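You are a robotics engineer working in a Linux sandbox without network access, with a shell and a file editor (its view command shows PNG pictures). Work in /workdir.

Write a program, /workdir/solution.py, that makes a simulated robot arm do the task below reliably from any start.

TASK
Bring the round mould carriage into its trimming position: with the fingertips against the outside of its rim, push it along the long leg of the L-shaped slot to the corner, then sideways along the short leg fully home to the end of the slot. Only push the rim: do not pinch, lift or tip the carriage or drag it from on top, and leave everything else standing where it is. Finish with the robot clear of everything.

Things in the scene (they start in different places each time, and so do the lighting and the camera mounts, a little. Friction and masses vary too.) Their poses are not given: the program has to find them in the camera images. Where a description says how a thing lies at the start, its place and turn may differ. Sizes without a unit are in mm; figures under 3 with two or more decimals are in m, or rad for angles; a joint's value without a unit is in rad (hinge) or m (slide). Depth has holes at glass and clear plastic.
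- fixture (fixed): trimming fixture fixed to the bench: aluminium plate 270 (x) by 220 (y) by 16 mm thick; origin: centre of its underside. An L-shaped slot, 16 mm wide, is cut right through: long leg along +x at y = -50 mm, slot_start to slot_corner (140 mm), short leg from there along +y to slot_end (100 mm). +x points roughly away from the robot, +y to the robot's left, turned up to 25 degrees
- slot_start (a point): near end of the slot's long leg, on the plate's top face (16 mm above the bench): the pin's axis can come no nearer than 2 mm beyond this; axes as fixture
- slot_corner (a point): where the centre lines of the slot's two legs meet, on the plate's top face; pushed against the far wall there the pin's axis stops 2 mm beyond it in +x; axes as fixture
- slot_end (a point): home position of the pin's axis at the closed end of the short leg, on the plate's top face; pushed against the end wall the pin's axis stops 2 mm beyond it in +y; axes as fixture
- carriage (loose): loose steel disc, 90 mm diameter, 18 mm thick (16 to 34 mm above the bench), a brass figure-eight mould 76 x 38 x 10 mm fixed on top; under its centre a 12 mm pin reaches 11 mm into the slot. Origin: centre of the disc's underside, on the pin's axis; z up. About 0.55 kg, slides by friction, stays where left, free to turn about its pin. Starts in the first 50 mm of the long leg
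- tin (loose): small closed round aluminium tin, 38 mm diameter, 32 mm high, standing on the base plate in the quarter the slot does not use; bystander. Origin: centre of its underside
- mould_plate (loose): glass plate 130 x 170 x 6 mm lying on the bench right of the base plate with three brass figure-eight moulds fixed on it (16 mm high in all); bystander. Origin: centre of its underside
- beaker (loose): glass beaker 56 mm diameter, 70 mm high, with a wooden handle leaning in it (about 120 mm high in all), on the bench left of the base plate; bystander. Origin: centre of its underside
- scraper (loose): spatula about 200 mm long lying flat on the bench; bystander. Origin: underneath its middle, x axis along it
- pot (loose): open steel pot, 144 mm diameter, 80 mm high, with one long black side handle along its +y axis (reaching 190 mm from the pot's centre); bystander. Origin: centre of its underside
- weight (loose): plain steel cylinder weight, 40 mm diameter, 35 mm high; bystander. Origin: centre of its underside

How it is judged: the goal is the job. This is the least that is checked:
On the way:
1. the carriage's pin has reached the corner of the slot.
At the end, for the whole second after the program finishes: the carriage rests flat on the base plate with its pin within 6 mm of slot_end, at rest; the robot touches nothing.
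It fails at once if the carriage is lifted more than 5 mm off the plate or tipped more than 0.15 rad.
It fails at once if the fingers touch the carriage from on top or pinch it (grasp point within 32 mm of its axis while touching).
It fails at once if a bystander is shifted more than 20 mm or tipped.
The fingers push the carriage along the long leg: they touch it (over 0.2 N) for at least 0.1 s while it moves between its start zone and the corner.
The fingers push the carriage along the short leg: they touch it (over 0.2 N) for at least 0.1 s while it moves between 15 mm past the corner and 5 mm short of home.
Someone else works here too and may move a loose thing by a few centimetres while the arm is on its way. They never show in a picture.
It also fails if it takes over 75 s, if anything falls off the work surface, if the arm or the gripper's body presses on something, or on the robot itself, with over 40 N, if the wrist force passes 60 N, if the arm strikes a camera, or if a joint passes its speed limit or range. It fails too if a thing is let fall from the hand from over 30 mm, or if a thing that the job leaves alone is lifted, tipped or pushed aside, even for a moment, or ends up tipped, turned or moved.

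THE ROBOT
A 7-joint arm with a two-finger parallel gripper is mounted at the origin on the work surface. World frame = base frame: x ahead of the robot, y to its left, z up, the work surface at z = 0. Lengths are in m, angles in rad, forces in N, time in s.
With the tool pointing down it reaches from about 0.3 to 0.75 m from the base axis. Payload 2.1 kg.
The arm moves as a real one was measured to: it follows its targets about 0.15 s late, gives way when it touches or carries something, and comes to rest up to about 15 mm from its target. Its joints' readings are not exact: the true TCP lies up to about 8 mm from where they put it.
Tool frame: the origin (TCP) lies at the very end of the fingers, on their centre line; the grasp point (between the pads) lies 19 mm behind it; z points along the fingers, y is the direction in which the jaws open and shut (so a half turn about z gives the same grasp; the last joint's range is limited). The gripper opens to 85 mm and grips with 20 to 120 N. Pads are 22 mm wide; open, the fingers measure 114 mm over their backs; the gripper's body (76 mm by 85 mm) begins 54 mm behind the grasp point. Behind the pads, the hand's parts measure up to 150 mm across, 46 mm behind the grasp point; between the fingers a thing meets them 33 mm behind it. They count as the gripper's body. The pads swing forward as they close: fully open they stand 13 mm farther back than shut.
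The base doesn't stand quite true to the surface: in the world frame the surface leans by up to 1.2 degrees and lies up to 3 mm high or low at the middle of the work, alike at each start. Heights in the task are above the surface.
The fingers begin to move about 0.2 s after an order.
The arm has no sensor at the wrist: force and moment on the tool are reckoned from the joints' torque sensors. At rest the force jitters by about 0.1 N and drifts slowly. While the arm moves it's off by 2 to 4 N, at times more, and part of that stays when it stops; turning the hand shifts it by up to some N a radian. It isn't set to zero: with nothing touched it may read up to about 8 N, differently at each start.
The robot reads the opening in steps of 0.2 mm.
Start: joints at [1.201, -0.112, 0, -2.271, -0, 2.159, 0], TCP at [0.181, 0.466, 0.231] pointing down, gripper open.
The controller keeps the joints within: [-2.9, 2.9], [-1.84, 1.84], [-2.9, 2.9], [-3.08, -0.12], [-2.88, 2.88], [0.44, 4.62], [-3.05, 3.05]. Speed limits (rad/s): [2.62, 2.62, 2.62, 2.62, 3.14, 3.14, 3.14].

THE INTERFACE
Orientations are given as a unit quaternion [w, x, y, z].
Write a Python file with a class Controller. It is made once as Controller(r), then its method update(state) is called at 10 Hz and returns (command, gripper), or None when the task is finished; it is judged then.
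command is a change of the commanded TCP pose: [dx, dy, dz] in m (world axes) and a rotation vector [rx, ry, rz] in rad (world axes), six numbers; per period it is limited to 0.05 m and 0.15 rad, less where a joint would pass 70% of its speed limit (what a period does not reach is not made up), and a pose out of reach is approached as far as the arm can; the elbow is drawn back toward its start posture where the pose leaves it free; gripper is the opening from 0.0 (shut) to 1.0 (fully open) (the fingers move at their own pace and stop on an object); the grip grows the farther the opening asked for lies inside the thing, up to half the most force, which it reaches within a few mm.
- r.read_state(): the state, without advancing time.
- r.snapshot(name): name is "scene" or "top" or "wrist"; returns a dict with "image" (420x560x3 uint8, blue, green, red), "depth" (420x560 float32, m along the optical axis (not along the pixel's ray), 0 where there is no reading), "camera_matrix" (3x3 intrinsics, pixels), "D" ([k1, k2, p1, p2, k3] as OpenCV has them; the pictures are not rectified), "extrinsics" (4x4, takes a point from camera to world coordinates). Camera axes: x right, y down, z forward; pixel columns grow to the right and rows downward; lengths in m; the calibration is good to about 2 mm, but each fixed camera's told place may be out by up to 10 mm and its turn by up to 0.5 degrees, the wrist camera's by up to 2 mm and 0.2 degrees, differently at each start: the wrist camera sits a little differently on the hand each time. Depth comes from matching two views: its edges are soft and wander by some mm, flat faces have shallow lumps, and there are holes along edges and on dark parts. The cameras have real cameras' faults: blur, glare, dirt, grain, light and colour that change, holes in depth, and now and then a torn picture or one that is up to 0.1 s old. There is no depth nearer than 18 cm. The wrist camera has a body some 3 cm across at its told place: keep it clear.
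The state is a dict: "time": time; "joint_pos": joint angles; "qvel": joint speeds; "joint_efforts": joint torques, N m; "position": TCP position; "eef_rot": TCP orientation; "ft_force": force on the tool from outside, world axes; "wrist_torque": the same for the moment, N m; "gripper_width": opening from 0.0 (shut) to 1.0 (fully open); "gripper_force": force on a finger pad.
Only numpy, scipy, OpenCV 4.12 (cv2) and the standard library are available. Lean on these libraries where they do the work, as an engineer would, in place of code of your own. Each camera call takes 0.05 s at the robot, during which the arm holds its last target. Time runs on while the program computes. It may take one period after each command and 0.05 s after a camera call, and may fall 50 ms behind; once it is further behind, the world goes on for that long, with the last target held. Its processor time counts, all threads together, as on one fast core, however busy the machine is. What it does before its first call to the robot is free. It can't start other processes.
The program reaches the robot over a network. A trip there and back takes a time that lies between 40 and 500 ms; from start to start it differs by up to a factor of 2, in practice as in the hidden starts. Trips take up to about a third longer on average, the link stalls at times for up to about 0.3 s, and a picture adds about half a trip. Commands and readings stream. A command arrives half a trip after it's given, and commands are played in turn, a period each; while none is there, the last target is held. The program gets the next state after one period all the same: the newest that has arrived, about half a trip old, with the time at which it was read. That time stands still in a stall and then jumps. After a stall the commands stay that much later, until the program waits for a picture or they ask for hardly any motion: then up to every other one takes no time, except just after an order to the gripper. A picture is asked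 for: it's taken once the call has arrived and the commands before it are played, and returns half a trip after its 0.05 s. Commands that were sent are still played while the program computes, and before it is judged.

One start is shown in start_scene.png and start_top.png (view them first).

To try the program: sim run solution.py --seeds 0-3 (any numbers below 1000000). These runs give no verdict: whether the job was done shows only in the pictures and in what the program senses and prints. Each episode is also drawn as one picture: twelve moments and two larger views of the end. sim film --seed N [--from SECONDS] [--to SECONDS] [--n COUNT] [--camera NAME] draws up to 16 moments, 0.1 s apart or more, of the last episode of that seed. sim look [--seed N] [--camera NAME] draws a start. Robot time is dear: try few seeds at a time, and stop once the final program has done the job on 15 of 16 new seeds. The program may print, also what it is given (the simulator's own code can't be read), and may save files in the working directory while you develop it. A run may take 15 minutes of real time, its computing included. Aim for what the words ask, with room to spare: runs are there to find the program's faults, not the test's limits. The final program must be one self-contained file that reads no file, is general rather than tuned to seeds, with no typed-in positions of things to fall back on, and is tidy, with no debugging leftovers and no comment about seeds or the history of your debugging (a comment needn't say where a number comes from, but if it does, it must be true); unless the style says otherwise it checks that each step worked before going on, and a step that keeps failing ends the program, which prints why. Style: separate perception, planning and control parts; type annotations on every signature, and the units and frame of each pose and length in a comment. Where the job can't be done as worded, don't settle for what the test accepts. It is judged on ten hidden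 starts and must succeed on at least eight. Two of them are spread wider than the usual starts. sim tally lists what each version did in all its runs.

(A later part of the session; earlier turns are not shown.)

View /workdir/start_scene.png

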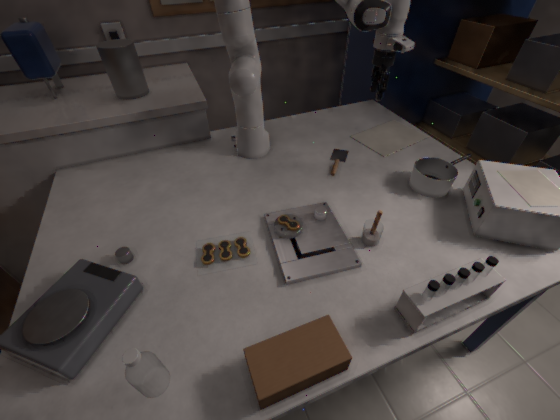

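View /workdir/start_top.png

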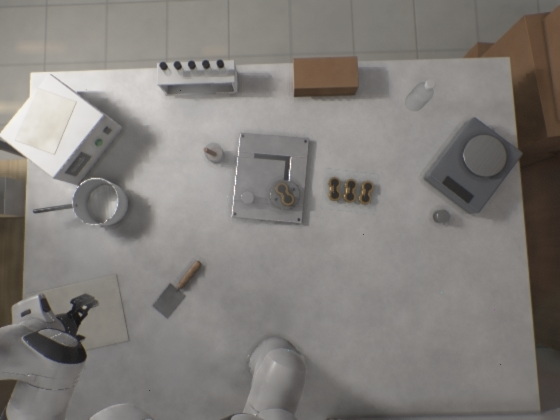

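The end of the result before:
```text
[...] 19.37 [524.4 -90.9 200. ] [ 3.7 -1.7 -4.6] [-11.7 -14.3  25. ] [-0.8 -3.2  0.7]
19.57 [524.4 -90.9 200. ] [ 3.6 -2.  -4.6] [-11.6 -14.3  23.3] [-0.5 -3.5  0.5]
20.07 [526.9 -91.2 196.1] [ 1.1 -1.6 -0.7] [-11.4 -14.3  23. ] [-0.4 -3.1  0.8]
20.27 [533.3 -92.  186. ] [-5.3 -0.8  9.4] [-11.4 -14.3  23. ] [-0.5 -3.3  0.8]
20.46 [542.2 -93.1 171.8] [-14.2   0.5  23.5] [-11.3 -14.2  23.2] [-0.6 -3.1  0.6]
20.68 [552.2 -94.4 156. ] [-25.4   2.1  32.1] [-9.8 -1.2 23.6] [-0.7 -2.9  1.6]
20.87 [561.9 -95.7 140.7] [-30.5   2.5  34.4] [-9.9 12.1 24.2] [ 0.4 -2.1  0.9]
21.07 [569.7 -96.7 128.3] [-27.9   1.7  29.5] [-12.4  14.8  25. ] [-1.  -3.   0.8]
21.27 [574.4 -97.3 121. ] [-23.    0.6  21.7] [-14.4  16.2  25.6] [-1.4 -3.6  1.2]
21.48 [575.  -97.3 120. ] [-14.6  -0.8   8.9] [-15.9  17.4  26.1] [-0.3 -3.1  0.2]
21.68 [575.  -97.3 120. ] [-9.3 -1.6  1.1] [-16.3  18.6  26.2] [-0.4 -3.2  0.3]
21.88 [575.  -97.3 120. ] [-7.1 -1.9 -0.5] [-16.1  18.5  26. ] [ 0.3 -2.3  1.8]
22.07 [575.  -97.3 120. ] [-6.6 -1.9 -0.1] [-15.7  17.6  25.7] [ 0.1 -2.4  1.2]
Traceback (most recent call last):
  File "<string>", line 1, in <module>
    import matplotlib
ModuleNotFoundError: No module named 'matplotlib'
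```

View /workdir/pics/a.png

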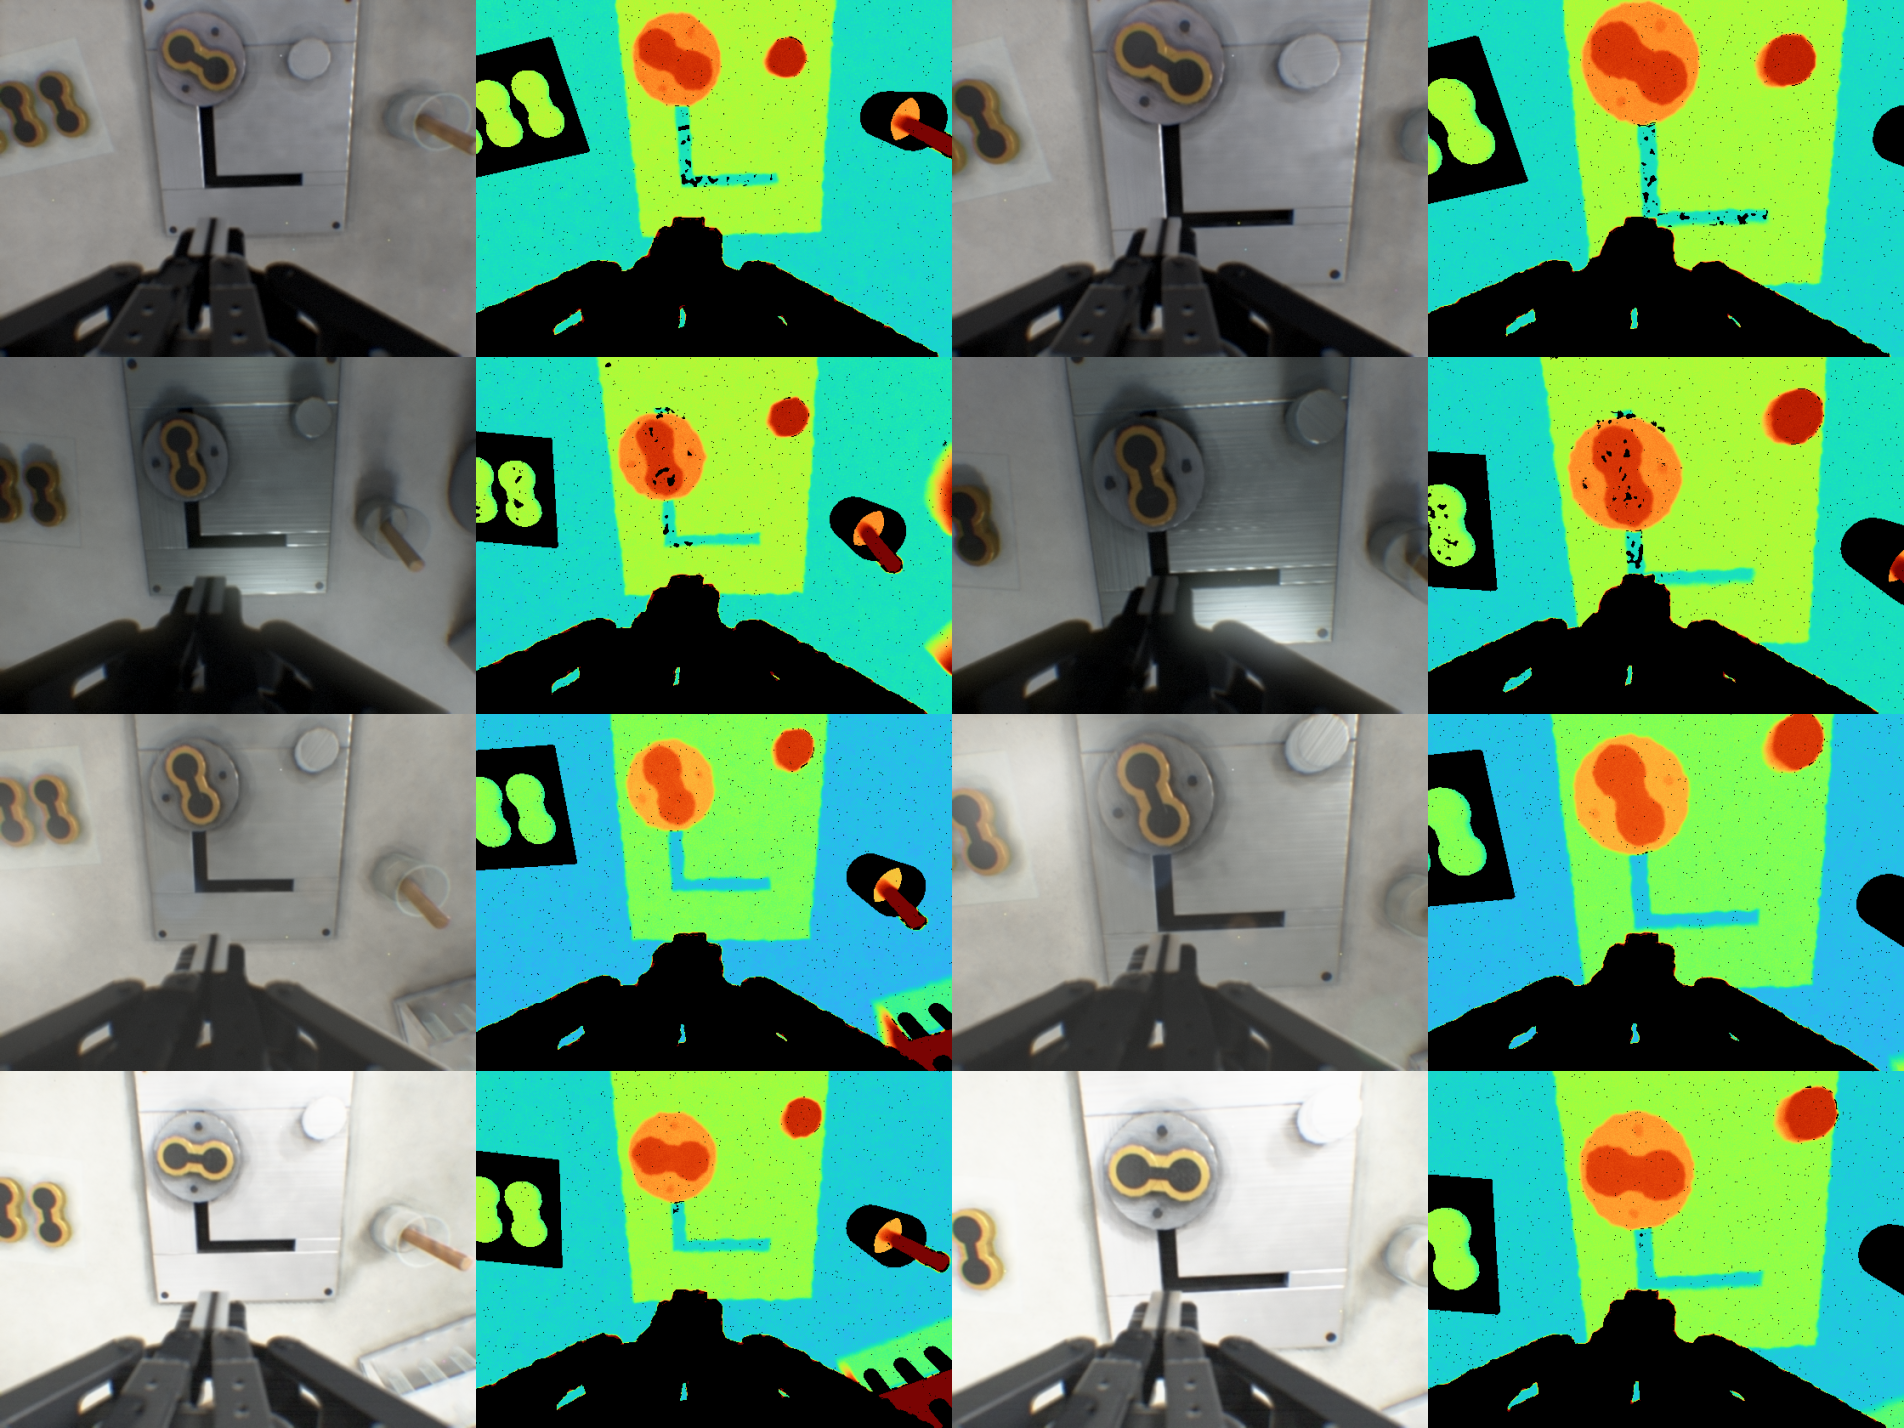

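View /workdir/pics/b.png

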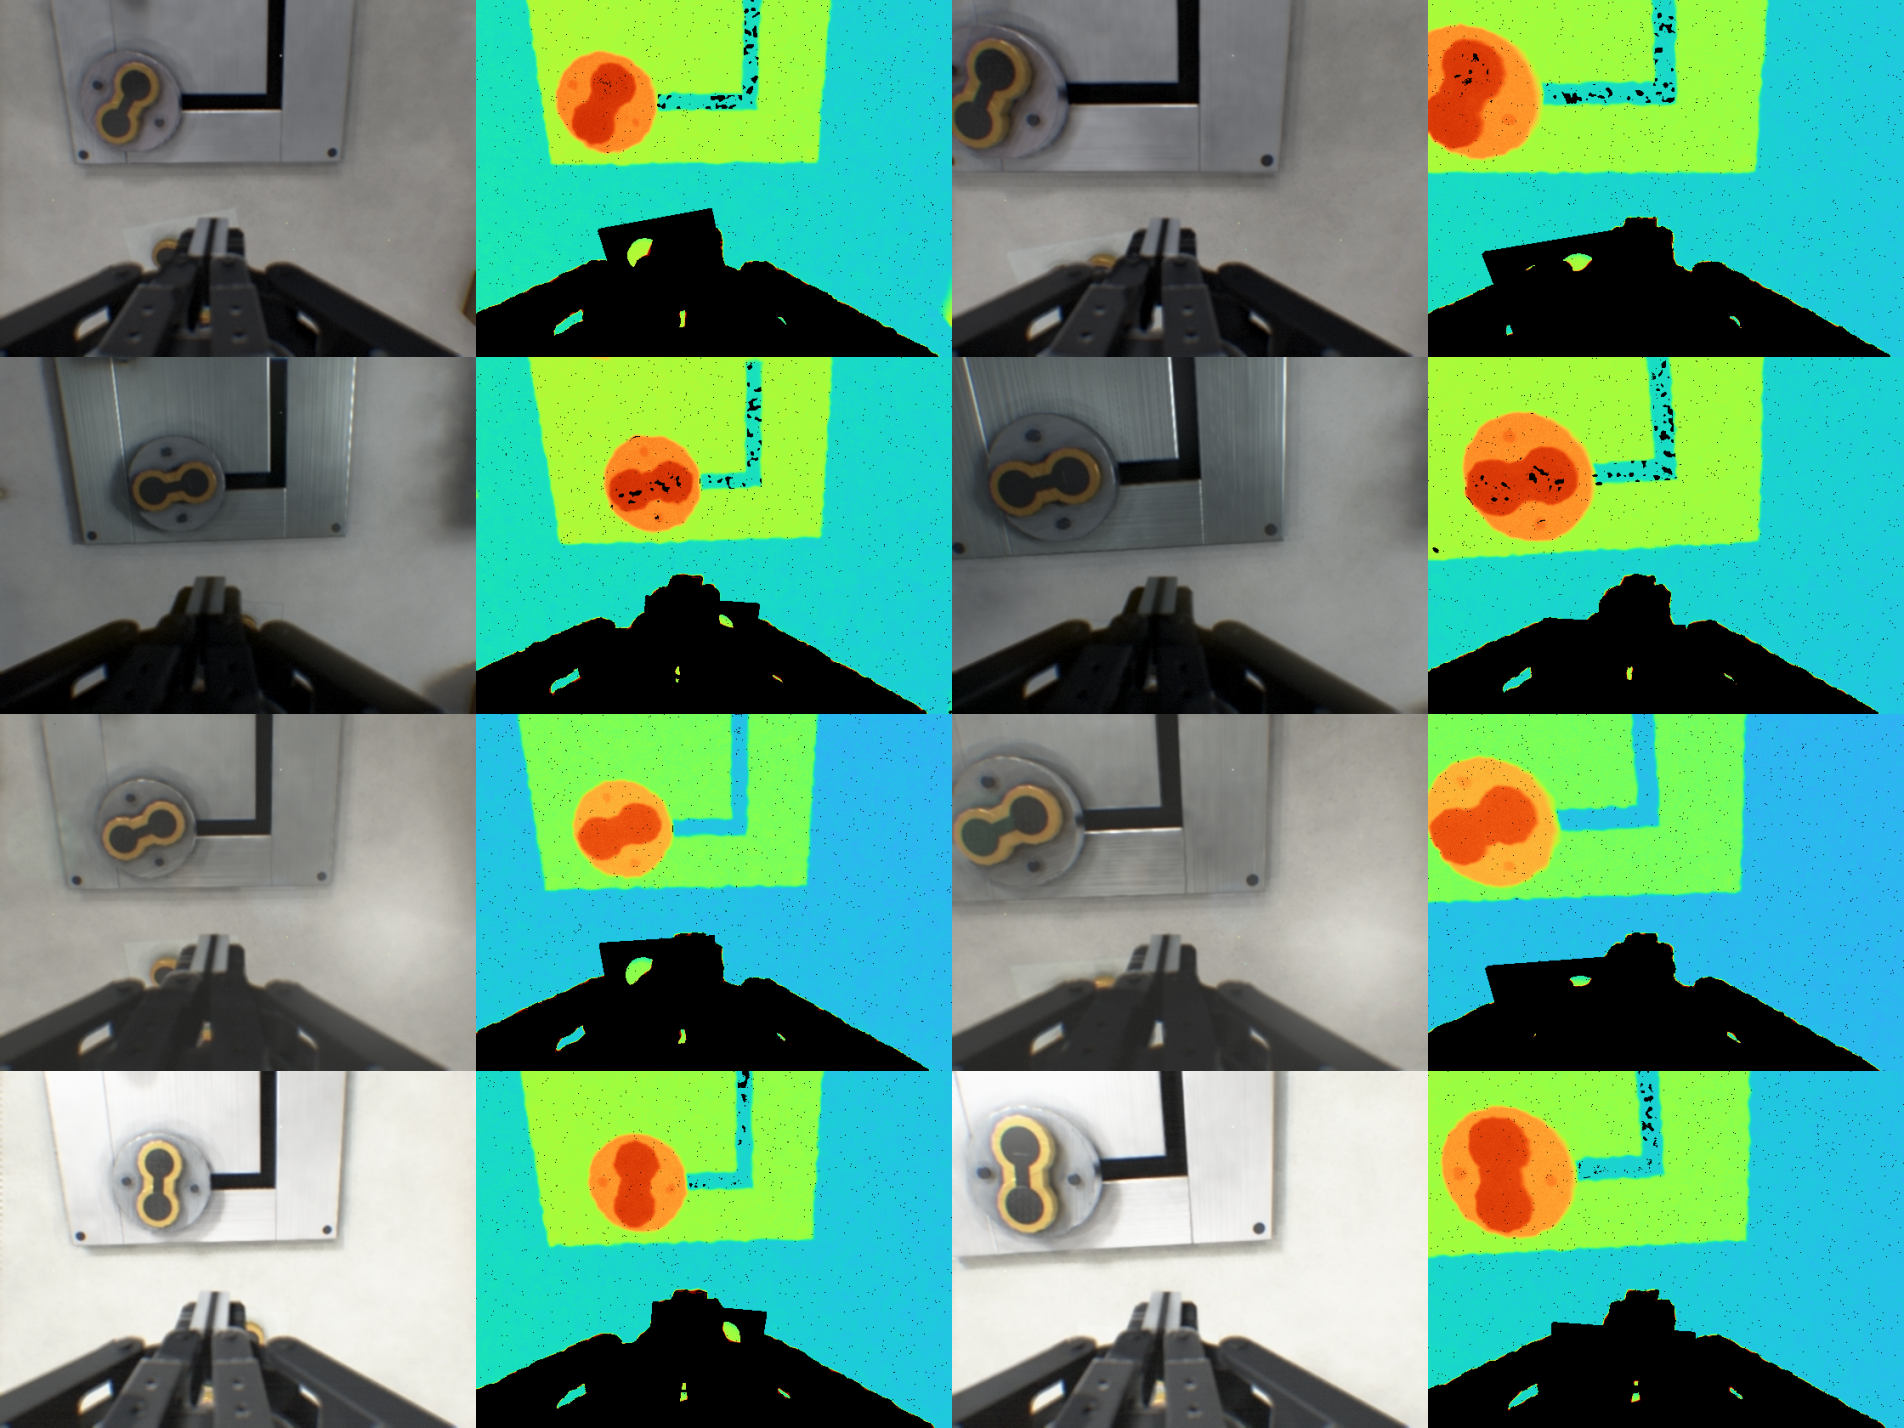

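```bash
cd /workdir; cat > solution.py <<'E'
"""Push the mould carriage along the L-shaped slot into its trimming position.

The top camera finds the fixture roughly. The wrist camera then measures the fixture and the
carriage before each push and after the last one; since it rides on the hand, the error of the
joint readings largely drops out. The shut fingertips push the rim with their flat side until
the pin is felt to meet the wall of the slot.

Lengths are in m, angles in rad, forces in N and times in s. Frames:
  world  the robot's base frame.
  plate  the fixture's axes, with the origin at the centre of the plate's TOP face.
  tool   origin at the fingertips (TCP), z along the fingers, y the way the jaws open.
"""
from __future__ import annotations

from collections import deque
from dataclasses import dataclass
from typing import Any, Callable, Generator, Optional

import cv2
import numpy as np
from scipy.optimize import least_squares
from scipy.spatial.transform import Rotation
from scipy.special import expit

Array = np.ndarray
State = dict[str, Any]
Order = tuple[Array, float]  # change of the commanded TCP pose (m, rad; world), gripper opening


class StepFailed(Exception):
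    """A step did not work; the message says why."""


# ---------------------------------------------------------------------------------------------
# Geometry of the job (m; points in the plate frame)
# ---------------------------------------------------------------------------------------------

PLATE_HALF = np.array([0.135, 0.110])
PLATE_THICKNESS = 0.016
SLOT_START = np.array([-0.070, -0.050])
SLOT_CORNER = np.array([0.070, -0.050])
SLOT_END = np.array([0.070, 0.050])
SLOT_HALF_WIDTH = 0.008
PIN_PLAY = 0.002  # how far the pin's axis goes beyond the corner or the end
DISC_RADIUS = 0.045
DISC_THICKNESS = 0.018
FINGER_HALF_WIDTH = 0.011  # along tool x


@dataclass(frozen=True)
class Frame:
    """Pose of the plate frame in the world."""

    origin: Array  # m, world
    rotation: Rotation  # plate axes to world axes

    def to_world(self, points: Array) -> Array:
        """Plate points (m) as world points (m)."""
        return points @ self.rotation.as_matrix().T + self.origin

    def to_local(self, points: Array) -> Array:
        """World points (m) as plate points (m)."""
        return (points - self.origin) @ self.rotation.as_matrix()

    def moved(self, shift: Array, turn: Rotation) -> Frame:
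        """This frame shifted (m) and turned, both in its own axes."""
        return Frame(self.to_world(shift), self.rotation * turn)


def box_distance(xy: Array, centre: Array, half: Array) -> Array:
    """Signed distance (m, negative inside, square corners) of points from an upright box."""
    return np.max(np.abs(xy - centre) - half, axis=-1)


def segment_distance(xy: Array, start: Array, end: Array) -> Array:
    """Distance (m) of points from the segment between start and end."""
    span = end - start
    share = np.clip((xy - start) @ span / max(span @ span, 1e-12), 0.0, 1.0)
    return np.linalg.norm(xy - start - share[..., None] * span, axis=-1)


def plate_distance(xy: Array) -> Array:
    """Signed distance (m, negative on the metal) of plate points from the top face's outline."""
    legs = [box_distance(xy, (a + b) / 2, (b - a) / 2 + SLOT_HALF_WIDTH)
            for a, b in ((SLOT_START, SLOT_CORNER), (SLOT_CORNER, SLOT_END))]
    return np.maximum(box_distance(xy, np.zeros(2), PLATE_HALF), -np.minimum(*legs))


def in_frame(xy: Array, pose: Array) -> Array:
    """Planar points (m) as seen from a frame at pose = (x m, y m, yaw rad)."""
    cos, sin = np.cos(pose[2]), np.sin(pose[2])
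    return (xy - pose[:2]) @ np.array([[cos, -sin], [sin, cos]])


# ---------------------------------------------------------------------------------------------
# Perception
# ---------------------------------------------------------------------------------------------

WORK_AREA = np.array([[0.15, -0.55], [0.90, 0.55]])  # m, world: corners of the area searched
MAX_FIXTURE_YAW = np.radians(44.0)
MAP_CELL = 0.005  # m
FACE_TOLERANCE = 0.004  # m: a depth point this near to a face's height belongs to it


@dataclass(frozen=True)
class Cloud:
    """A depth picture as points, with the place they were seen from (m, one common frame)."""

    points: Array
    eye: Array

    @staticmethod
    def from_snapshot(snapshot: dict[str, Any], stride: int) -> Cloud:
        """Every stride-th row and column of a snapshot, in the world frame."""
        depth = snapshot["depth"][::stride, ::stride]
        rows, cols = np.nonzero(depth > 0)
        if len(rows) < 0.1 * depth.size:
            raise StepFailed("the picture has hardly any depth")
        pixels = stride * np.column_stack([cols, rows]).astype(np.float64)
        rays = cv2.undistortPoints(pixels[:, None], np.asarray(snapshot["camera_matrix"]),
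                                   np.asarray(snapshot["D"]))[:, 0]
        points = np.column_stack([rays, np.ones(len(rays))]) * depth[rows, cols, None]
        pose = np.asarray(snapshot["extrinsics"])
        return Cloud(points @ pose[:3, :3].T + pose[:3, 3], pose[:3, 3])

    def local(self, frame: Frame) -> Cloud:
        """This world cloud in the given plate frame."""
        return Cloud(frame.to_local(self.points), frame.to_local(self.eye))

    def crossings(self, height: float) -> Array:
        """Where (x, y in m) each line of sight crosses the plane z = height (m)."""
        rays = self.points - self.eye
        return self.eye[:2] + rays[:, :2] * ((height - self.eye[2]) / rays[:, 2:])


@dataclass(frozen=True)
class Scene:
    """What one wrist picture shows."""

    plate: Frame
    pin: Array  # m, plate: x, y of the carriage's axis
    others: Array  # m, plate: points of all else that stands higher than the plate


def fit_plane(points: Array, noise: float) -> Array:
    """(a, b, c) of the plane z = a x + b y + c (m) that most points lie on, to noise (m)."""
    if len(points) < 200:
        raise StepFailed("too little of the surface is seen")
    sample = points[::max(1, len(points) // 2000)]
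    design = np.column_stack([sample[:, :2], np.ones(len(sample))])
    return least_squares(lambda plane: design @ plane - sample[:, 2],
                         [0.0, 0.0, np.median(sample[:, 2])], loss="cauchy", f_scale=noise).x


def fit_outline(distance: Callable[[Array, Array], Array], guess: Array, xy: Array,
                inside: Array, name: str) -> Array:
    """Pose for which distance(xy, pose) (m) is negative at just the points marked inside."""
    def mismatch(pose: Array, near: Array, softness: float) -> Array:
        return expit(-distance(xy[near], pose) / softness) - inside[near]

    pose = guess
    for softness in (0.004, 0.001):  # m
        near = np.flatnonzero(np.abs(distance(xy, pose)) < 5 * softness)
        if len(near) < 150:
            raise StepFailed(f"too little of the {name}'s outline is seen")
        near = near[::max(1, len(near) // 2500)]
        pose = least_squares(mismatch, pose, args=(near, softness), x_scale=0.01, ftol=1e-4).x
    offset = distance(xy, pose)
    beside = (np.abs(offset) > 0.003) & (np.abs(offset) < 0.008)
    if np.mean((offset[beside] < 0) == inside[beside]) < 0.93:
        raise StepFailed(f"what is seen does not match the {name}'s outline")
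    return pose


def find_plate(cloud: Cloud) -> Frame:
    """Rough pose of the plate, by matching its rectangle to the heights in a top view."""
    low, high = WORK_AREA
    points = cloud.points[np.all((cloud.points[:, :2] > low) & (cloud.points[:, :2] < high), 1)]
    bench = fit_plane(points, 0.003)
    height = points[:, 2] - points[:, :2] @ bench[:2] - bench[2]
    raised = np.zeros(np.ceil((high - low) / MAP_CELL).astype(int) + 1, np.float32)
    cells = tuple(np.round((points[:, :2] - low) / MAP_CELL).astype(int).T)
    raised[cells] = np.select([height < PLATE_THICKNESS / 2, height < 0.06], [-1.0, 1.0], 0.0)

    margin = 0.02  # m of bare bench expected round the plate
    reach = int(np.linalg.norm(PLATE_HALF + margin) / MAP_CELL)
    grid = MAP_CELL * np.moveaxis(np.mgrid[-reach:reach + 1, -reach:reach + 1], 0, -1)
    best_score, best = 0.6, None
    for yaw in np.linspace(-MAX_FIXTURE_YAW, MAX_FIXTURE_YAW, 45):
        offset = box_distance(in_frame(grid, np.array([0.0, 0.0, yaw])), np.zeros(2), PLATE_HALF)
        template = np.select([offset < 0, offset < margin], [1.0, -1.0], 0.0).astype(np.float32)
        scores = cv2.filter2D(raised, -1, template / np.abs(template).sum(),
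                              borderType=cv2.BORDER_CONSTANT)
        if scores.max() > best_score:
            best_score = scores.max()
            best = low + MAP_CELL * np.array(np.unravel_index(scores.argmax(), scores.shape)), yaw
    if best is None:
        raise StepFailed("the top camera does not show the fixture")
    centre, yaw = best
    top = centre @ bench[:2] + bench[2] + PLATE_THICKNESS
    return Frame(np.append(centre, top), Rotation.from_euler("z", yaw))


def refine_plate(cloud: Cloud, guess: Frame) -> Frame:
    """Pose of the plate from its top face, its edges and the slot in a wrist view."""
    points = guess.to_local(cloud.points)
    plane = fit_plane(points[plate_distance(points[:, :2]) < -0.012], 0.001)
    level = guess.moved(np.array([0.0, 0.0, plane[2]]),
                        Rotation.from_rotvec([plane[1], -plane[0], 0.0]))
    view = cloud.local(level)
    uncovered = view.points[:, 2] < FACE_TOLERANCE
    pose = fit_outline(lambda xy, pose: plate_distance(in_frame(xy, pose)), np.zeros(3),
                       view.crossings(0.0)[uncovered],
                       view.points[uncovered, 2] > -FACE_TOLERANCE, "plate")
    return level.moved(np.append(pose[:2], 0.0), Rotation.from_euler("z", pose[2]))


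def slot_distance(xy: Array) -> Array:
    """Distance (m) of plate points from the slot's centre line."""
    return np.minimum(segment_distance(xy, SLOT_START, SLOT_CORNER),
                      segment_distance(xy, SLOT_CORNER, SLOT_END))


def find_pin(view: Cloud) -> Array:
    """The carriage's axis (x, y in m, plate) from its rim in a view in the plate frame."""
    xy = view.crossings(DISC_THICKNESS)
    high = view.points[:, 2] > DISC_THICKNESS - FACE_TOLERANCE
    over_slot = high & (slot_distance(xy) < DISC_RADIUS)
    if over_slot.sum() < 300:
        raise StepFailed("the carriage is not seen on the slot")
    pin = fit_outline(lambda xy, centre: np.linalg.norm(xy - centre, axis=1) - DISC_RADIUS,
                      np.median(xy[over_slot], axis=0), xy, high, "carriage")
    if slot_distance(pin) > SLOT_HALF_WIDTH:
        raise StepFailed("the carriage's pin is not in the slot")
    return pin


def read_scene(cloud: Cloud, guess: Frame) -> Scene:
    """Plate, carriage and bystanders in a wrist view, given the plate's rough pose."""
    plate = refine_plate(cloud, guess)
    view = cloud.local(plate)
    pin = find_pin(view)
    raised = view.points[view.points[:, 2] > FACE_TOLERANCE]
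    apart = np.linalg.norm(raised[:, :2] - pin, axis=1) > DISC_RADIUS + 0.008
    return Scene(plate, pin, raised[apart])
E
cat > t1.py <<'E'
from solution import *
import pickle,glob,time
np.set_printoptions(precision=1,suppress=True,linewidth=200)
for f in sorted(glob.glob('data/p1_*')):
    d=pickle.load(open(f,'rb')); t=time.process_time()
    g=find_plate(Cloud.from_snapshot(d['top'],1)); print('top',g.origin*1000,g.rotation.as_euler('xyz',degrees=True),time.process_time()-t)
    for k in ('w0','w1','w3','w4'):
      try:
        t=time.process_time(); c=Cloud.from_snapshot(d[k],2); s=read_scene(c,g); t=time.process_time()-t
        v=Cloud.from_snapshot(d[k],1).local(s.plate); xy=v.crossings(0); z=v.points[:,2]; lo=(z<-.004)
        def ext(m,ax): 
            return np.percentile(xy[m,ax],[2,98])*1000 if m.sum()>10 else None
        r=np.linalg.norm(v.points[:,:2]-s.pin,axis=1)
        print(k,s.plate.origin*1000,s.plate.rotation.as_euler('xyz',degrees=True),s.pin*1000,'%.2f'%t,'short x',ext(lo&(abs(xy[:,0]-.07)<.03)&(abs(xy[:,1])<.03),0),'long y',ext(lo&(abs(xy[:,0]-.04)<.015)&(abs(xy[:,1]+.05)<.03),1),'short y',ext(lo&(abs(xy[:,0]-.07)<.03)&(abs(xy[:,1])<.09),1),'disc z %.1f'%(1000*np.median(z[(r>.039)&(r<.042)])),'bench %.1f'%(1000*np.median(z[(plate_distance(xy)>.01)&(plate_distance(xy)<.03)])))
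      except StepFailed as e: print(k,e)
E
OMP_NUM_THREADS=1 python3 t1.py
```

```text
top [500.    5.   25.8] [0. 0. 4.] 0.24274293800000013
w0 [501.1   9.   21.5] [-0.1  0.2  5.4] [-63.3 -50. ] 0.12 short x [60.8 76.5] long y [-57.7 -41.9] short y [-56.8  55. ] disc z 17.8 bench -15.9
w1 [498.7   9.8  20.7] [-0.1  0.3  5.3] [-62.2 -50.4] 0.12 short x [61.9 77. ] long y [-57.7 -41.2] short y [-56.6  53.6] disc z 17.7 bench -15.9
w3 [500.6   8.   20.7] [-0.2  0.5  5.8] [-66.4 -50.6] 0.15 short x [57.7 73.4] long y [-59.2 -42.3] short y [-58.4  36.1] disc z 17.7 bench -16.1
w4 [498.6   7.6  20. ] [-0.1  0.4  5.7] [-64.6 -50.3] 0.13 short x [59.7 76.1] long y [-58.7 -42.3] short y [-58.2   9.6] disc z 17.8 bench -16.0
top [510.  220.   19.3] [ 0.  0. -2.] 0.23343987200000038
w0 [520.6 203.4  21.5] [0.2 0.1 0.7] [-27.2 -50. ] 0.14 short x [61.  75.9] long y [-57.7 -41.5] short y [-56.3  53.7] disc z 17.8 bench -15.8
w1 [518.1 203.9  21.1] [0.2 0.2 0.5] [-25.8 -50. ] 0.14 short x [61.7 77.3] long y [-57.3 -41.4] short y [-55.6  55.2] disc z 17.8 bench -15.9
w3 [518.2 202.6  21.2] [0.2 0.2 0.8] [-30.1 -50.7] 0.18 short x [57.7 73.9] long y [-58.5 -42.5] short y [-57.   54.7] disc z 17.9 bench -15.9
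w4 [515.3 201.7  20.6] [0.2 0.3 0.9] [-27.7 -50.3] 0.14 short x [60.2 76.5] long y [-58.4 -42.6] short y [-57.5  23. ] disc z 17.9 bench -16.0
top [570. -10.  18.] [  0.   0. -20.] 0.22266914900000012
w0 [566.3 -13.9  16.7] [ -0.1   0.2 -18.1] [-40.9 -50.2] 0.14 short x [59.5 76.3] long y [-57.9 -41.1] short y [-56.3  56. ] disc z 18.1 bench -16.0
w1 [564.2 -12.7  16.8] [  0.    0.2 -18.2] [-39.9 -50.3] 0.13 short x [62.  76.8] long y [-58.  -41.8] short y [-56.9  54.3] disc z 18.0 bench -16.0
w3 [563.6 -17.1  16.6] [ -0.3   0.2 -17.8] [-43.7 -50.1] 0.14 short x [58.6 74.7] long y [-58.  -41.9] short y [-57.4  48. ] disc z 18.0 bench -16.1
w4 [560.8 -16.9  16.3] [ -0.2   0.2 -17.8] [-42.1 -49.9] 0.13 short x [60.2 76. ] long y [-58.1 -41.9] short y [-57.1  17.3] disc z 17.9 bench -16.1
top [585.   55.   18.2] [  0.   0. -24.] 0.2134792240000003
w0 [580.7  52.8  19.4] [ -0.2   0.2 -21.7] [-31.  -50.2] 0.12 short x [60.4 76.1] long y [-57.5 -41.4] short y [-56.6  53.6] disc z 17.9 bench -15.9
w1 [578.6  54.1  19.1] [ -0.2   0.2 -21.9] [-29.7 -50. ] 0.12 short x [62.4 76.6] long y [-57.3 -41.6] short y [-56.6  53.7] disc z 17.8 bench -15.9
w3 [578.3  50.9  19.4] [ -0.2   0.5 -21.3] [-33.4 -50.6] 0.14 short x [58.2 74.2] long y [-58.9 -41.8] short y [-57.9  42.8] disc z 17.8 bench -16.0
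w4 [575.7  50.9  18.9] [ -0.1   0.5 -21.4] [-31.6 -50.4] 0.14 short x [60.4 76.1] long y [-58.4 -42.1] short y [-57.8  10.7] disc z 17.9 bench -16.0
```

```bash
cd /workdir; cat > t2.py <<'E'
from solution import *
import pickle,glob,time
np.set_printoptions(precision=1,suppress=True,linewidth=200)
for f in sorted(glob.glob('data/p1_*')):
    d=pickle.load(open(f,'rb'))
    g=find_plate(Cloud.from_snapshot(d['top'],1))
    for k in ('w0','w1','w3','w4'):
        c=Cloud.from_snapshot(d[k],1); s=read_scene(c,g); v=c.local(s.plate); u=v.points[:,2]<.004
        def dist(xy,p):
            q=in_frame(xy,p); o=np.array([p[3],0])
            legs = [box_distance(q-o, (a + b) / 2, (b - a) / 2 + SLOT_HALF_WIDTH+p[5]) for a, b in ((SLOT_START, SLOT_CORNER), (SLOT_CORNER, SLOT_END))]
            return np.maximum(box_distance(q, np.zeros(2), PLATE_HALF-p[4]), -np.minimum(*legs))
        p=fit_outline(dist,np.zeros(6),v.crossings(0)[u],v.points[u,2]>-.004,'')
        print(k,p*1000,s.plate.to_world(np.array([.07+p[0]+p[3],-.05+p[1],0]))*1000,s.plate.to_world(np.append(s.pin,0))*1000)
E
OMP_NUM_THREADS=1 python3 t2.py
```

```text
w0 [ 4.6  0.   2.  -5.8  1.2  0. ] [574.4 -34.1  21.3] [442.9 -46.7  21.9]
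w1 [ 6.  -0.   5.4 -6.7  1.  -0.2] [572.4 -33.7  20.4] [441.3 -46.1  21.1]
w3 [ 1.8 -0.5 -5.6 -6.2  0.9  0.2] [570.9 -35.6  20.3] [439.6 -49.   21.5]
w4 [ 2.9 -0.4 -3.3 -5.   0.8  0.3] [571.4 -35.7  19.6] [439.4 -48.9  20.6]
w0 [ 4.8  0.   1.2 -5.9  1.  -0.5] [590.  154.3  21.2] [493.9 153.1  21.4]
w1 [ 5.8  0.   3.9 -6.3  1.  -0.2] [588.2 154.5  20.7] [492.7 153.7  20.9]
w3 [ 1.6 -0.5 -3.3 -5.6  0.8 -0.2] [585.  153.1  20.7] [488.8 151.5  21.1]
w4 [ 3.2 -0.2 -4.4 -5.   0.4  0.1] [584.4 152.5  20. ] [488.3 150.9  20.5]
w0 [ 4.3 -0.   0.5 -6.1  0.5  0.3] [615.5 -82.7  16.6] [511.8 -48.9  17. ]
w1 [ 5.8 -0.   4.7 -6.6  0.1 -0.2] [614.2 -81.9  16.5] [510.6 -48.1  16.9]
w3 [ 1.6 -0.2 -4.4 -5.3  0.4  0.3] [611.4 -85.2  16.6] [506.7 -51.4  16.9]
w4 [ 2.8  0.2 -6.2 -4.6 -0.1  0.2] [610.6 -85.   16.2] [505.5 -51.6  16.6]
w0 [ 4.  -0.1  0.4 -5.4  1.2 -0.2] [625.8 -19.1  19.4] [533.5  17.6  19.8]
w1 [ 5.4 -0.1  3.5 -6.1  0.7 -0.4] [624.3 -18.2  18.9] [532.4  18.9  19.4]
w3 [ 1.7 -0.2 -6.  -5.4  0.4  0.3] [621.8 -19.9  19. ] [528.7  16.   19.9]
w4 [ 2.8 -0.1 -5.  -4.5  0.3  0.2] [621.  -20.7  18.5] [527.9  15.4  19.4]
```

```bash
cd /workdir; sed -i 's/SLOT_START = np.array(\[-0.070/SLOT_START = np.array([-0.075/; s/SLOT_CORNER = np.array(\[0.070/SLOT_CORNER = np.array([0.065/; s/SLOT_END = np.array(\[0.070/SLOT_END = np.array([0.065/' solution.py
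cat >> solution.py <<'E'


# ---------------------------------------------------------------------------------------------
# Planning
# ---------------------------------------------------------------------------------------------

LOOK_POINT = np.array([0.0, -0.05, 0.22])  # m, plate: TCP from where the whole job is in view
HOVER_HEIGHT = 0.050  # m, plate z of the TCP: over the mould and the tin
PUSH_HEIGHT = 0.008  # m, plate z of the TCP: low on the rim, so that the push does not tip it
STANDOFF = 0.015  # m between the fingers and the rim when they come down or go up
MOVE_ALLOWANCE = 0.05  # m that someone may slide the carriage back after the picture
SHORTFALL = 0.004  # m that the pin may be seen short of its wall and count as there
BLOCKING_POINTS = 40  # so many depth points make an obstacle


@dataclass(frozen=True)
class Leg:
    """One straight part of the slot."""

    name: str
    start: Array  # m, plate x, y
    end: Array  # m, plate x, y
    hand_yaw: float  # rad, plate: heading of tool x, which lies along the leg

    @property
    def direction(self) -> Array:
        """Unit vector (plate x, y) of the push."""
        return (self.end - self.start) / np.linalg.norm(self.end - self.start)

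    def remaining(self, pin: Array) -> float:
        """Way (m) that the pin (m, plate) has left to the wall at the leg's end."""
        return float((self.end - pin) @ self.direction) + PIN_PLAY


LONG_LEG = Leg("long leg", SLOT_START, SLOT_CORNER, 0.0)
SHORT_LEG = Leg("short leg", SLOT_CORNER, SLOT_END, -np.pi / 2)


@dataclass(frozen=True)
class Stroke:
    """One push, as TCP positions (m, world) at one orientation of the tool (world)."""

    orientation: Rotation
    hover: Array  # above the landing
    landing: Array  # behind the rim
    stop: Array  # where the fingers should be when the pin meets the wall
    direction: Array  # unit vector of the push
    up: Array  # unit normal of the plate


def hand_orientation(plate: Frame, leg: Leg) -> Rotation:
    """Tool orientation (world): down on the plate, the fingers' flat side facing along the leg."""
    return plate.rotation * Rotation.from_euler("xz", [np.pi, leg.hand_yaw])


def next_leg(pin: Array) -> Optional[Leg]:
    """The leg along which to push the pin (m, plate) next; None if it is home."""
    past_corner = pin[1] > SLOT_CORNER[1] + SLOT_HALF_WIDTH
    if not past_corner and LONG_LEG.remaining(pin) > SHORTFALL:
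        return LONG_LEG
    return SHORT_LEG if SHORT_LEG.remaining(pin) > SHORTFALL else None


def plan_stroke(scene: Scene, leg: Leg) -> Stroke:
    """The push along a leg, landing behind any place the carriage may have been moved to."""
    reach = DISC_RADIUS + FINGER_HALF_WIDTH
    done = float((scene.pin - leg.start) @ leg.direction)
    rearmost = max(done - MOVE_ALLOWANCE, -PIN_PLAY)
    landing = leg.start + (rearmost - reach - STANDOFF) * leg.direction
    stop = leg.end + (PIN_PLAY - reach) * leg.direction

    xy = scene.others[:, :2]
    in_the_way = ((segment_distance(xy, scene.pin, leg.end) < DISC_RADIUS - PIN_PLAY)
                  | (segment_distance(xy, landing, stop) < FINGER_HALF_WIDTH + 0.005))
    if in_the_way.sum() > BLOCKING_POINTS:
        raise StepFailed(f"something stands in the way along the {leg.name}")

    plate = scene.plate
    return Stroke(orientation=hand_orientation(plate, leg),
                  hover=plate.to_world(np.append(landing, HOVER_HEIGHT)),
                  landing=plate.to_world(np.append(landing, PUSH_HEIGHT)),
                  stop=plate.to_world(np.append(stop, PUSH_HEIGHT)),
                  direction=plate.rotation.apply(np.append(leg.direction, 0.0)),
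                  up=plate.rotation.apply([0.0, 0.0, 1.0]))


# ---------------------------------------------------------------------------------------------
# Control
# ---------------------------------------------------------------------------------------------

PERIOD = 0.1  # s
SHUT = 0.0
TRAVEL_SPEED = 0.16  # m/s, mean
TURN_SPEED = 0.7  # rad/s, mean
LANDING_SPEED = 0.035  # m/s
PUSH_SPEED = 0.035  # m/s
CREEP_SPEED = 0.008  # m/s, for the last of the way to the wall
CREEP_LENGTH = 0.005  # m
MAX_OVERTRAVEL = 0.025  # m that the yielding arm may be commanded beyond the wall
WALL_FORCE = 9.0  # N
BUMP_FORCE = 12.0  # N
TRIM_GAIN = 0.9  # 1/s
MAX_TRIM = 0.02  # m

Motion = Generator[Order, None, None]


class Arm:
    """Motions of the TCP, each a generator of one order per period. All is in the world frame.

    The arm comes to rest off its target, so it is sent to the wanted position plus a trim that
    integrates the error seen in the readings.
    """

    def __init__(self, state: State) -> None:
        self.wanted = np.array(state["position"])  # m
        self.trim = np.zeros(3)  # m
        self.commanded = self.wanted.copy()  # m
        self.orientation = Rotation.from_quat(np.roll(state["eef_rot"], -1))  # as commanded
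        self.position = self.wanted.copy()  # m, as read
        self.time = float(state["time"])  # s, of the newest reading
        self.elapsed = 0.0  # s since the reading before; zero while the link stalls
        self.forces = deque([np.array(state["ft_force"])], maxlen=3)  # N

    def observe(self, state: State) -> None:
        """Take in the newest readings."""
        self.elapsed = min(state["time"] - self.time, 2 * PERIOD)
        self.time = state["time"]
        self.position = np.array(state["position"])
        if self.elapsed > 0:
            self.forces.append(np.array(state["ft_force"]))

    @property
    def force(self) -> Array:
        """Smoothed force on the tool (N). It has an offset, so only its changes tell."""
        return np.mean(self.forces, axis=0)

    def order(self, wanted: Array, orientation: Rotation) -> Order:
        """The order that takes the TCP to the wanted position (m) and orientation."""
        shift = wanted + self.trim - self.commanded
        turn = (orientation * self.orientation.inv()).as_rotvec()
        self.wanted, self.commanded, self.orientation = wanted, wanted + self.trim, orientation
        return np.concatenate([shift, turn]), SHUT

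    def correct(self, error: Array) -> None:
        """Integrate a position error (m) into the trim."""
        self.trim = np.clip(self.trim + TRIM_GAIN * self.elapsed * error, -MAX_TRIM, MAX_TRIM)

    def travel(self, goal: Array, orientation: Rotation) -> Motion:
        """Move smoothly through free space to a position (m) and orientation."""
        start, start_orientation = self.wanted, self.orientation
        turn = (orientation * start_orientation.inv()).as_rotvec()
        duration = max(np.linalg.norm(goal - start) / TRAVEL_SPEED,
                       np.linalg.norm(turn) / TURN_SPEED, 0.6)
        for phase in np.linspace(0.0, 1.0, int(np.ceil(duration / PERIOD)) + 1)[1:]:
            share = phase * phase * (3 - 2 * phase)
            yield self.order(start + share * (goal - start),
                             Rotation.from_rotvec(share * turn) * start_orientation)

    def come_to_rest(self) -> Motion:
        """Hold the target until the readings stand still."""
        recent: deque[Array] = deque(maxlen=3)
        for period in range(25):
            if self.elapsed > 0:
                recent.append(self.position)
            if period >= 5 and np.linalg.norm(recent[-1] - recent[0]) < 0.001:
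                return
            yield self.order(self.wanted, self.orientation)
        raise StepFailed("the arm does not come to rest")

    def settle(self, tolerance: float) -> Motion:
        """Come to rest, then trim until the TCP is within tolerance (m) of where it is wanted."""
        yield from self.come_to_rest()
        for _ in range(40):
            error = self.wanted - self.position
            if np.linalg.norm(error) < tolerance:
                return
            self.correct(error)
            yield self.order(self.wanted, self.orientation)
        raise StepFailed("the arm does not reach its target")

    def slide(self, goal: Array, speed: float, zero: Array,
              limit: float) -> Generator[Order, None, bool]:
        """Follow the straight line to goal (m) at speed (m/s), trimming errors across it.

        Stops and returns True once the force against the motion is more than limit (N) above
        the free reading zero (N).
        """
        start = self.wanted
        length = np.linalg.norm(goal - start)
        direction = (goal - start) / length
        for share in np.linspace(0.0, 1.0, int(np.ceil(length / (speed * PERIOD))) + 1)[1:]:
            if (zero - self.force) @ direction > limit:
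                return True
            error = start - self.position
            self.correct(error - (error @ direction) * direction)
            yield self.order(start + share * (goal - start), self.orientation)
        return False

    def push(self, stroke: Stroke) -> Motion:
        """Come down behind the rim, push until the carriage resists, and leave it."""
        yield from self.travel(stroke.hover, stroke.orientation)
        yield from self.settle(0.004)
        if (yield from self.slide(stroke.landing, LANDING_SPEED, self.force, BUMP_FORCE)):
            print("the fingers met something on their way down")
            yield from self.travel(stroke.hover, stroke.orientation)
            return
        yield from self.settle(0.004)

        zero = self.force
        near_wall = stroke.stop - CREEP_LENGTH * stroke.direction
        if not (yield from self.slide(near_wall, PUSH_SPEED, zero, BUMP_FORCE)):
            beyond_wall = stroke.stop + MAX_OVERTRAVEL * stroke.direction
            yield from self.slide(beyond_wall, CREEP_SPEED, zero, WALL_FORCE)

        # Unload the rim before rising, or friction would lift it.
        lead = (self.wanted - self.position) @ stroke.direction
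        unloaded = self.wanted - (lead + STANDOFF / 2) * stroke.direction
        yield from self.travel(unloaded, stroke.orientation)
        yield from self.travel(unloaded - STANDOFF * stroke.direction
                               + (HOVER_HEIGHT - PUSH_HEIGHT) * stroke.up, stroke.orientation)


# ---------------------------------------------------------------------------------------------
# The job
# ---------------------------------------------------------------------------------------------

MAX_PICTURES = 4  # for one measurement
MAX_PUSHES = 3  # along one leg
LAST_START = 58.0  # s: a push begun later might not end in time


class Controller:
    """Looks, pushes and looks again until the carriage is seen at home."""

    def __init__(self, robot: Any) -> None:
        self.robot = robot
        self.arm = Arm(robot.read_state())
        self.orders = self.job()

    def update(self, state: State) -> Optional[Order]:
        """The next order, or None when the job is over."""
        self.arm.observe(state)
        return next(self.orders, None)

    def job(self) -> Motion:
        """Do the job; if it cannot be done, say why and raise the hand off the work."""
        try:
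            yield from self.bring_home()
        except StepFailed as reason:
            print(f"stopped: {reason}")
            yield from self.arm.travel(self.arm.wanted + [0.0, 0.0, HOVER_HEIGHT],
                                       self.arm.orientation)

    def bring_home(self) -> Motion:
        """Push along whichever leg the carriage's measured place calls for, until it is home."""
        plate = yield from self.measure("top", 1, find_plate)
        scene = yield from self.look(plate, LONG_LEG)
        pushes: Counter[str] = Counter()
        while (leg := next_leg(scene.pin)) is not None:
            left = f"{1000 * leg.remaining(scene.pin):.0f} mm left along the {leg.name}"
            if pushes[leg.name] == MAX_PUSHES:
                raise StepFailed(f"still {left} after {MAX_PUSHES} pushes")
            if self.arm.time > LAST_START:
                raise StepFailed(f"out of time with {left}")
            print(f"pushing: {left}")
            pushes[leg.name] += 1
            yield from self.arm.push(plan_stroke(scene, leg))
            scene = yield from self.look(scene.plate, SHORT_LEG)
        print(f"home: the pin is {1000 * np.linalg.norm(scene.pin - SLOT_END):.1f} mm "
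              "from slot_end")

    def look(self, plate: Frame, leg: Leg) -> Generator[Order, None, Scene]:
        """Measure the scene from above the plate, with the hand turned ready for a leg."""
        yield from self.arm.travel(plate.to_world(LOOK_POINT), hand_orientation(plate, leg))
        yield from self.arm.come_to_rest()
        return (yield from self.measure("wrist", 2, lambda cloud: read_scene(cloud, plate)))

    def measure(self, camera: str, stride: int,
                read: Callable[[Cloud], Reading]) -> Generator[Order, None, Reading]:
        """What read makes of a camera's picture; a picture it rejects is taken again."""
        for _ in range(MAX_PICTURES):
            try:
                return read(Cloud.from_snapshot(self.robot.snapshot(camera), stride))
            except StepFailed as reason:
                print(f"{camera} picture rejected: {reason}")
            yield from self.arm.come_to_rest()
        raise StepFailed(f"no usable picture from the {camera} camera")
E
python3 - <<'E'
s=open('solution.py').read()
s=s.replace("from collections import deque","from collections import Counter, deque").replace("Generator, Optional","Generator, Optional, TypeVar")
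s=s.replace("gripper opening\n","gripper opening\nMotion = Generator[Order, None, None]\nReading = TypeVar(\"Reading\")\n",1).replace("MAX_TRIM = 0.02  # m\n\nMotion = Generator[Order, None, None]\n","MAX_TRIM = 0.02  # m\n")
open('solution.py','w').write(s)
E
cat > dbg_tail.py <<'E'

import pickle
_C=Controller; _plan=plan_stroke; LOG={'st':[],'snap':[],'strokes':[],'scenes':[]}
def plan_stroke(scene,leg):
    s=_plan(scene,leg); LOG['strokes'].append((len(LOG['st']),s.landing,s.stop,s.direction,s.up)); return s
_read=read_scene
def read_scene(c,g):
    s=_read(c,g); print('  pin',np.round(s.pin*1000,1),'plate',np.round(s.plate.origin*1000,1),np.round(s.plate.rotation.as_euler('xyz',degrees=True),1)); LOG['scenes'].append(s.plate.origin); return s
class _R:
    def __init__(s,r): s.r=r
    def read_state(s): return s.r.read_state()
    def snapshot(s,n):
        x=s.r.snapshot(n); LOG['snap'].append((n,x)); return x
class Controller(_C):
    def __init__(s,r): super().__init__(_R(r))
    def update(s,st):
        o=super().update(st); LOG['st'].append((st,s.arm.wanted.copy(),s.arm.trim.copy()))
        if o is None:
            k=LOG['scenes'][0]; n='data/r_%d_%d.pkl'%(k[0]*1000,k[1]*1000); print(n); pickle.dump(LOG,open(n,'wb'))
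        return o
E
cat > show.py <<'E'
import pickle,sys,numpy as np
np.set_printoptions(precision=1,suppress=True,linewidth=200,floatmode='fixed',sign=' ')
L=pickle.load(open(sys.argv[1],'rb')); step=int(sys.argv[2])
for j,(i,land,stop,d,up) in enumerate(L['strokes']):
    B=np.array([d,np.cross(up,d),up]); e=L['strokes'][j+1][0] if j+1<len(L['strokes']) else len(L['st']); print('stroke',j)
    for st,w,t in L['st'][i:e:step]:
        p=B@(st['position']-stop)*1000
        if p[2]<50: print('%.2f'%st['time'],'want',B@(w-stop)*1000,'pos',p,'trim',B@t*1000,'F',B@st['ft_force'])
E
cat solution.py dbg_tail.py > dbg.py; sim run dbg.py --seeds 0-1
```

```text
seed 0: ran (36.4 s)
  peaks (forces smoothed over 0.04 s; joint_speed as a share of its limit): {'wrist_N': 12.84, 'joint_speed': 0.32}
  printed:
      pin [-35.3 -49.6] plate [584.   51.7  19.7] [ -0.3   0.2 -21.6]
    pushing: 102 mm left along the long leg
      pin [ 66.9 -51.9] plate [581.5  50.4  19.7] [ -0.1   0.5 -21.8]
    pushing: 104 mm left along the short leg
      pin [65.5 51.1] plate [581.3  50.8  19.8] [ -0.    0.4 -21.6]
    home: the pin is 1.2 mm from slot_end
    data/r_584_51.pkl
seed 1: ran (33.48 s, 0.05 s of it while the program computed)
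  peaks (forces smoothed over 0.04 s; joint_speed as a share of its limit): {'wrist_N': 9.62, 'joint_speed': 0.32}
  printed:
      pin [-31.7 -49.7] plate [524.6 203.7  21.9] [0.2 0.1 0.8]
    pushing: 99 mm left along the long leg
      pin [ 66.5 -51.6] plate [521.1 203.1  21.5] [0.2 0.2 0.8]
    pushing: 104 mm left along the short leg
      pin [66.  50.7] plate [520.8 203.2  21.6] [0.3 0.2 0.7]
    home: the pin is 1.2 mm from slot_end
    data/r_524_203.pkl
seed 0 drawn, picture: /workdir/pics/film_9_0.png
seed 1 drawn, picture: /workdir/pics/film_9_1.png
2 run
```

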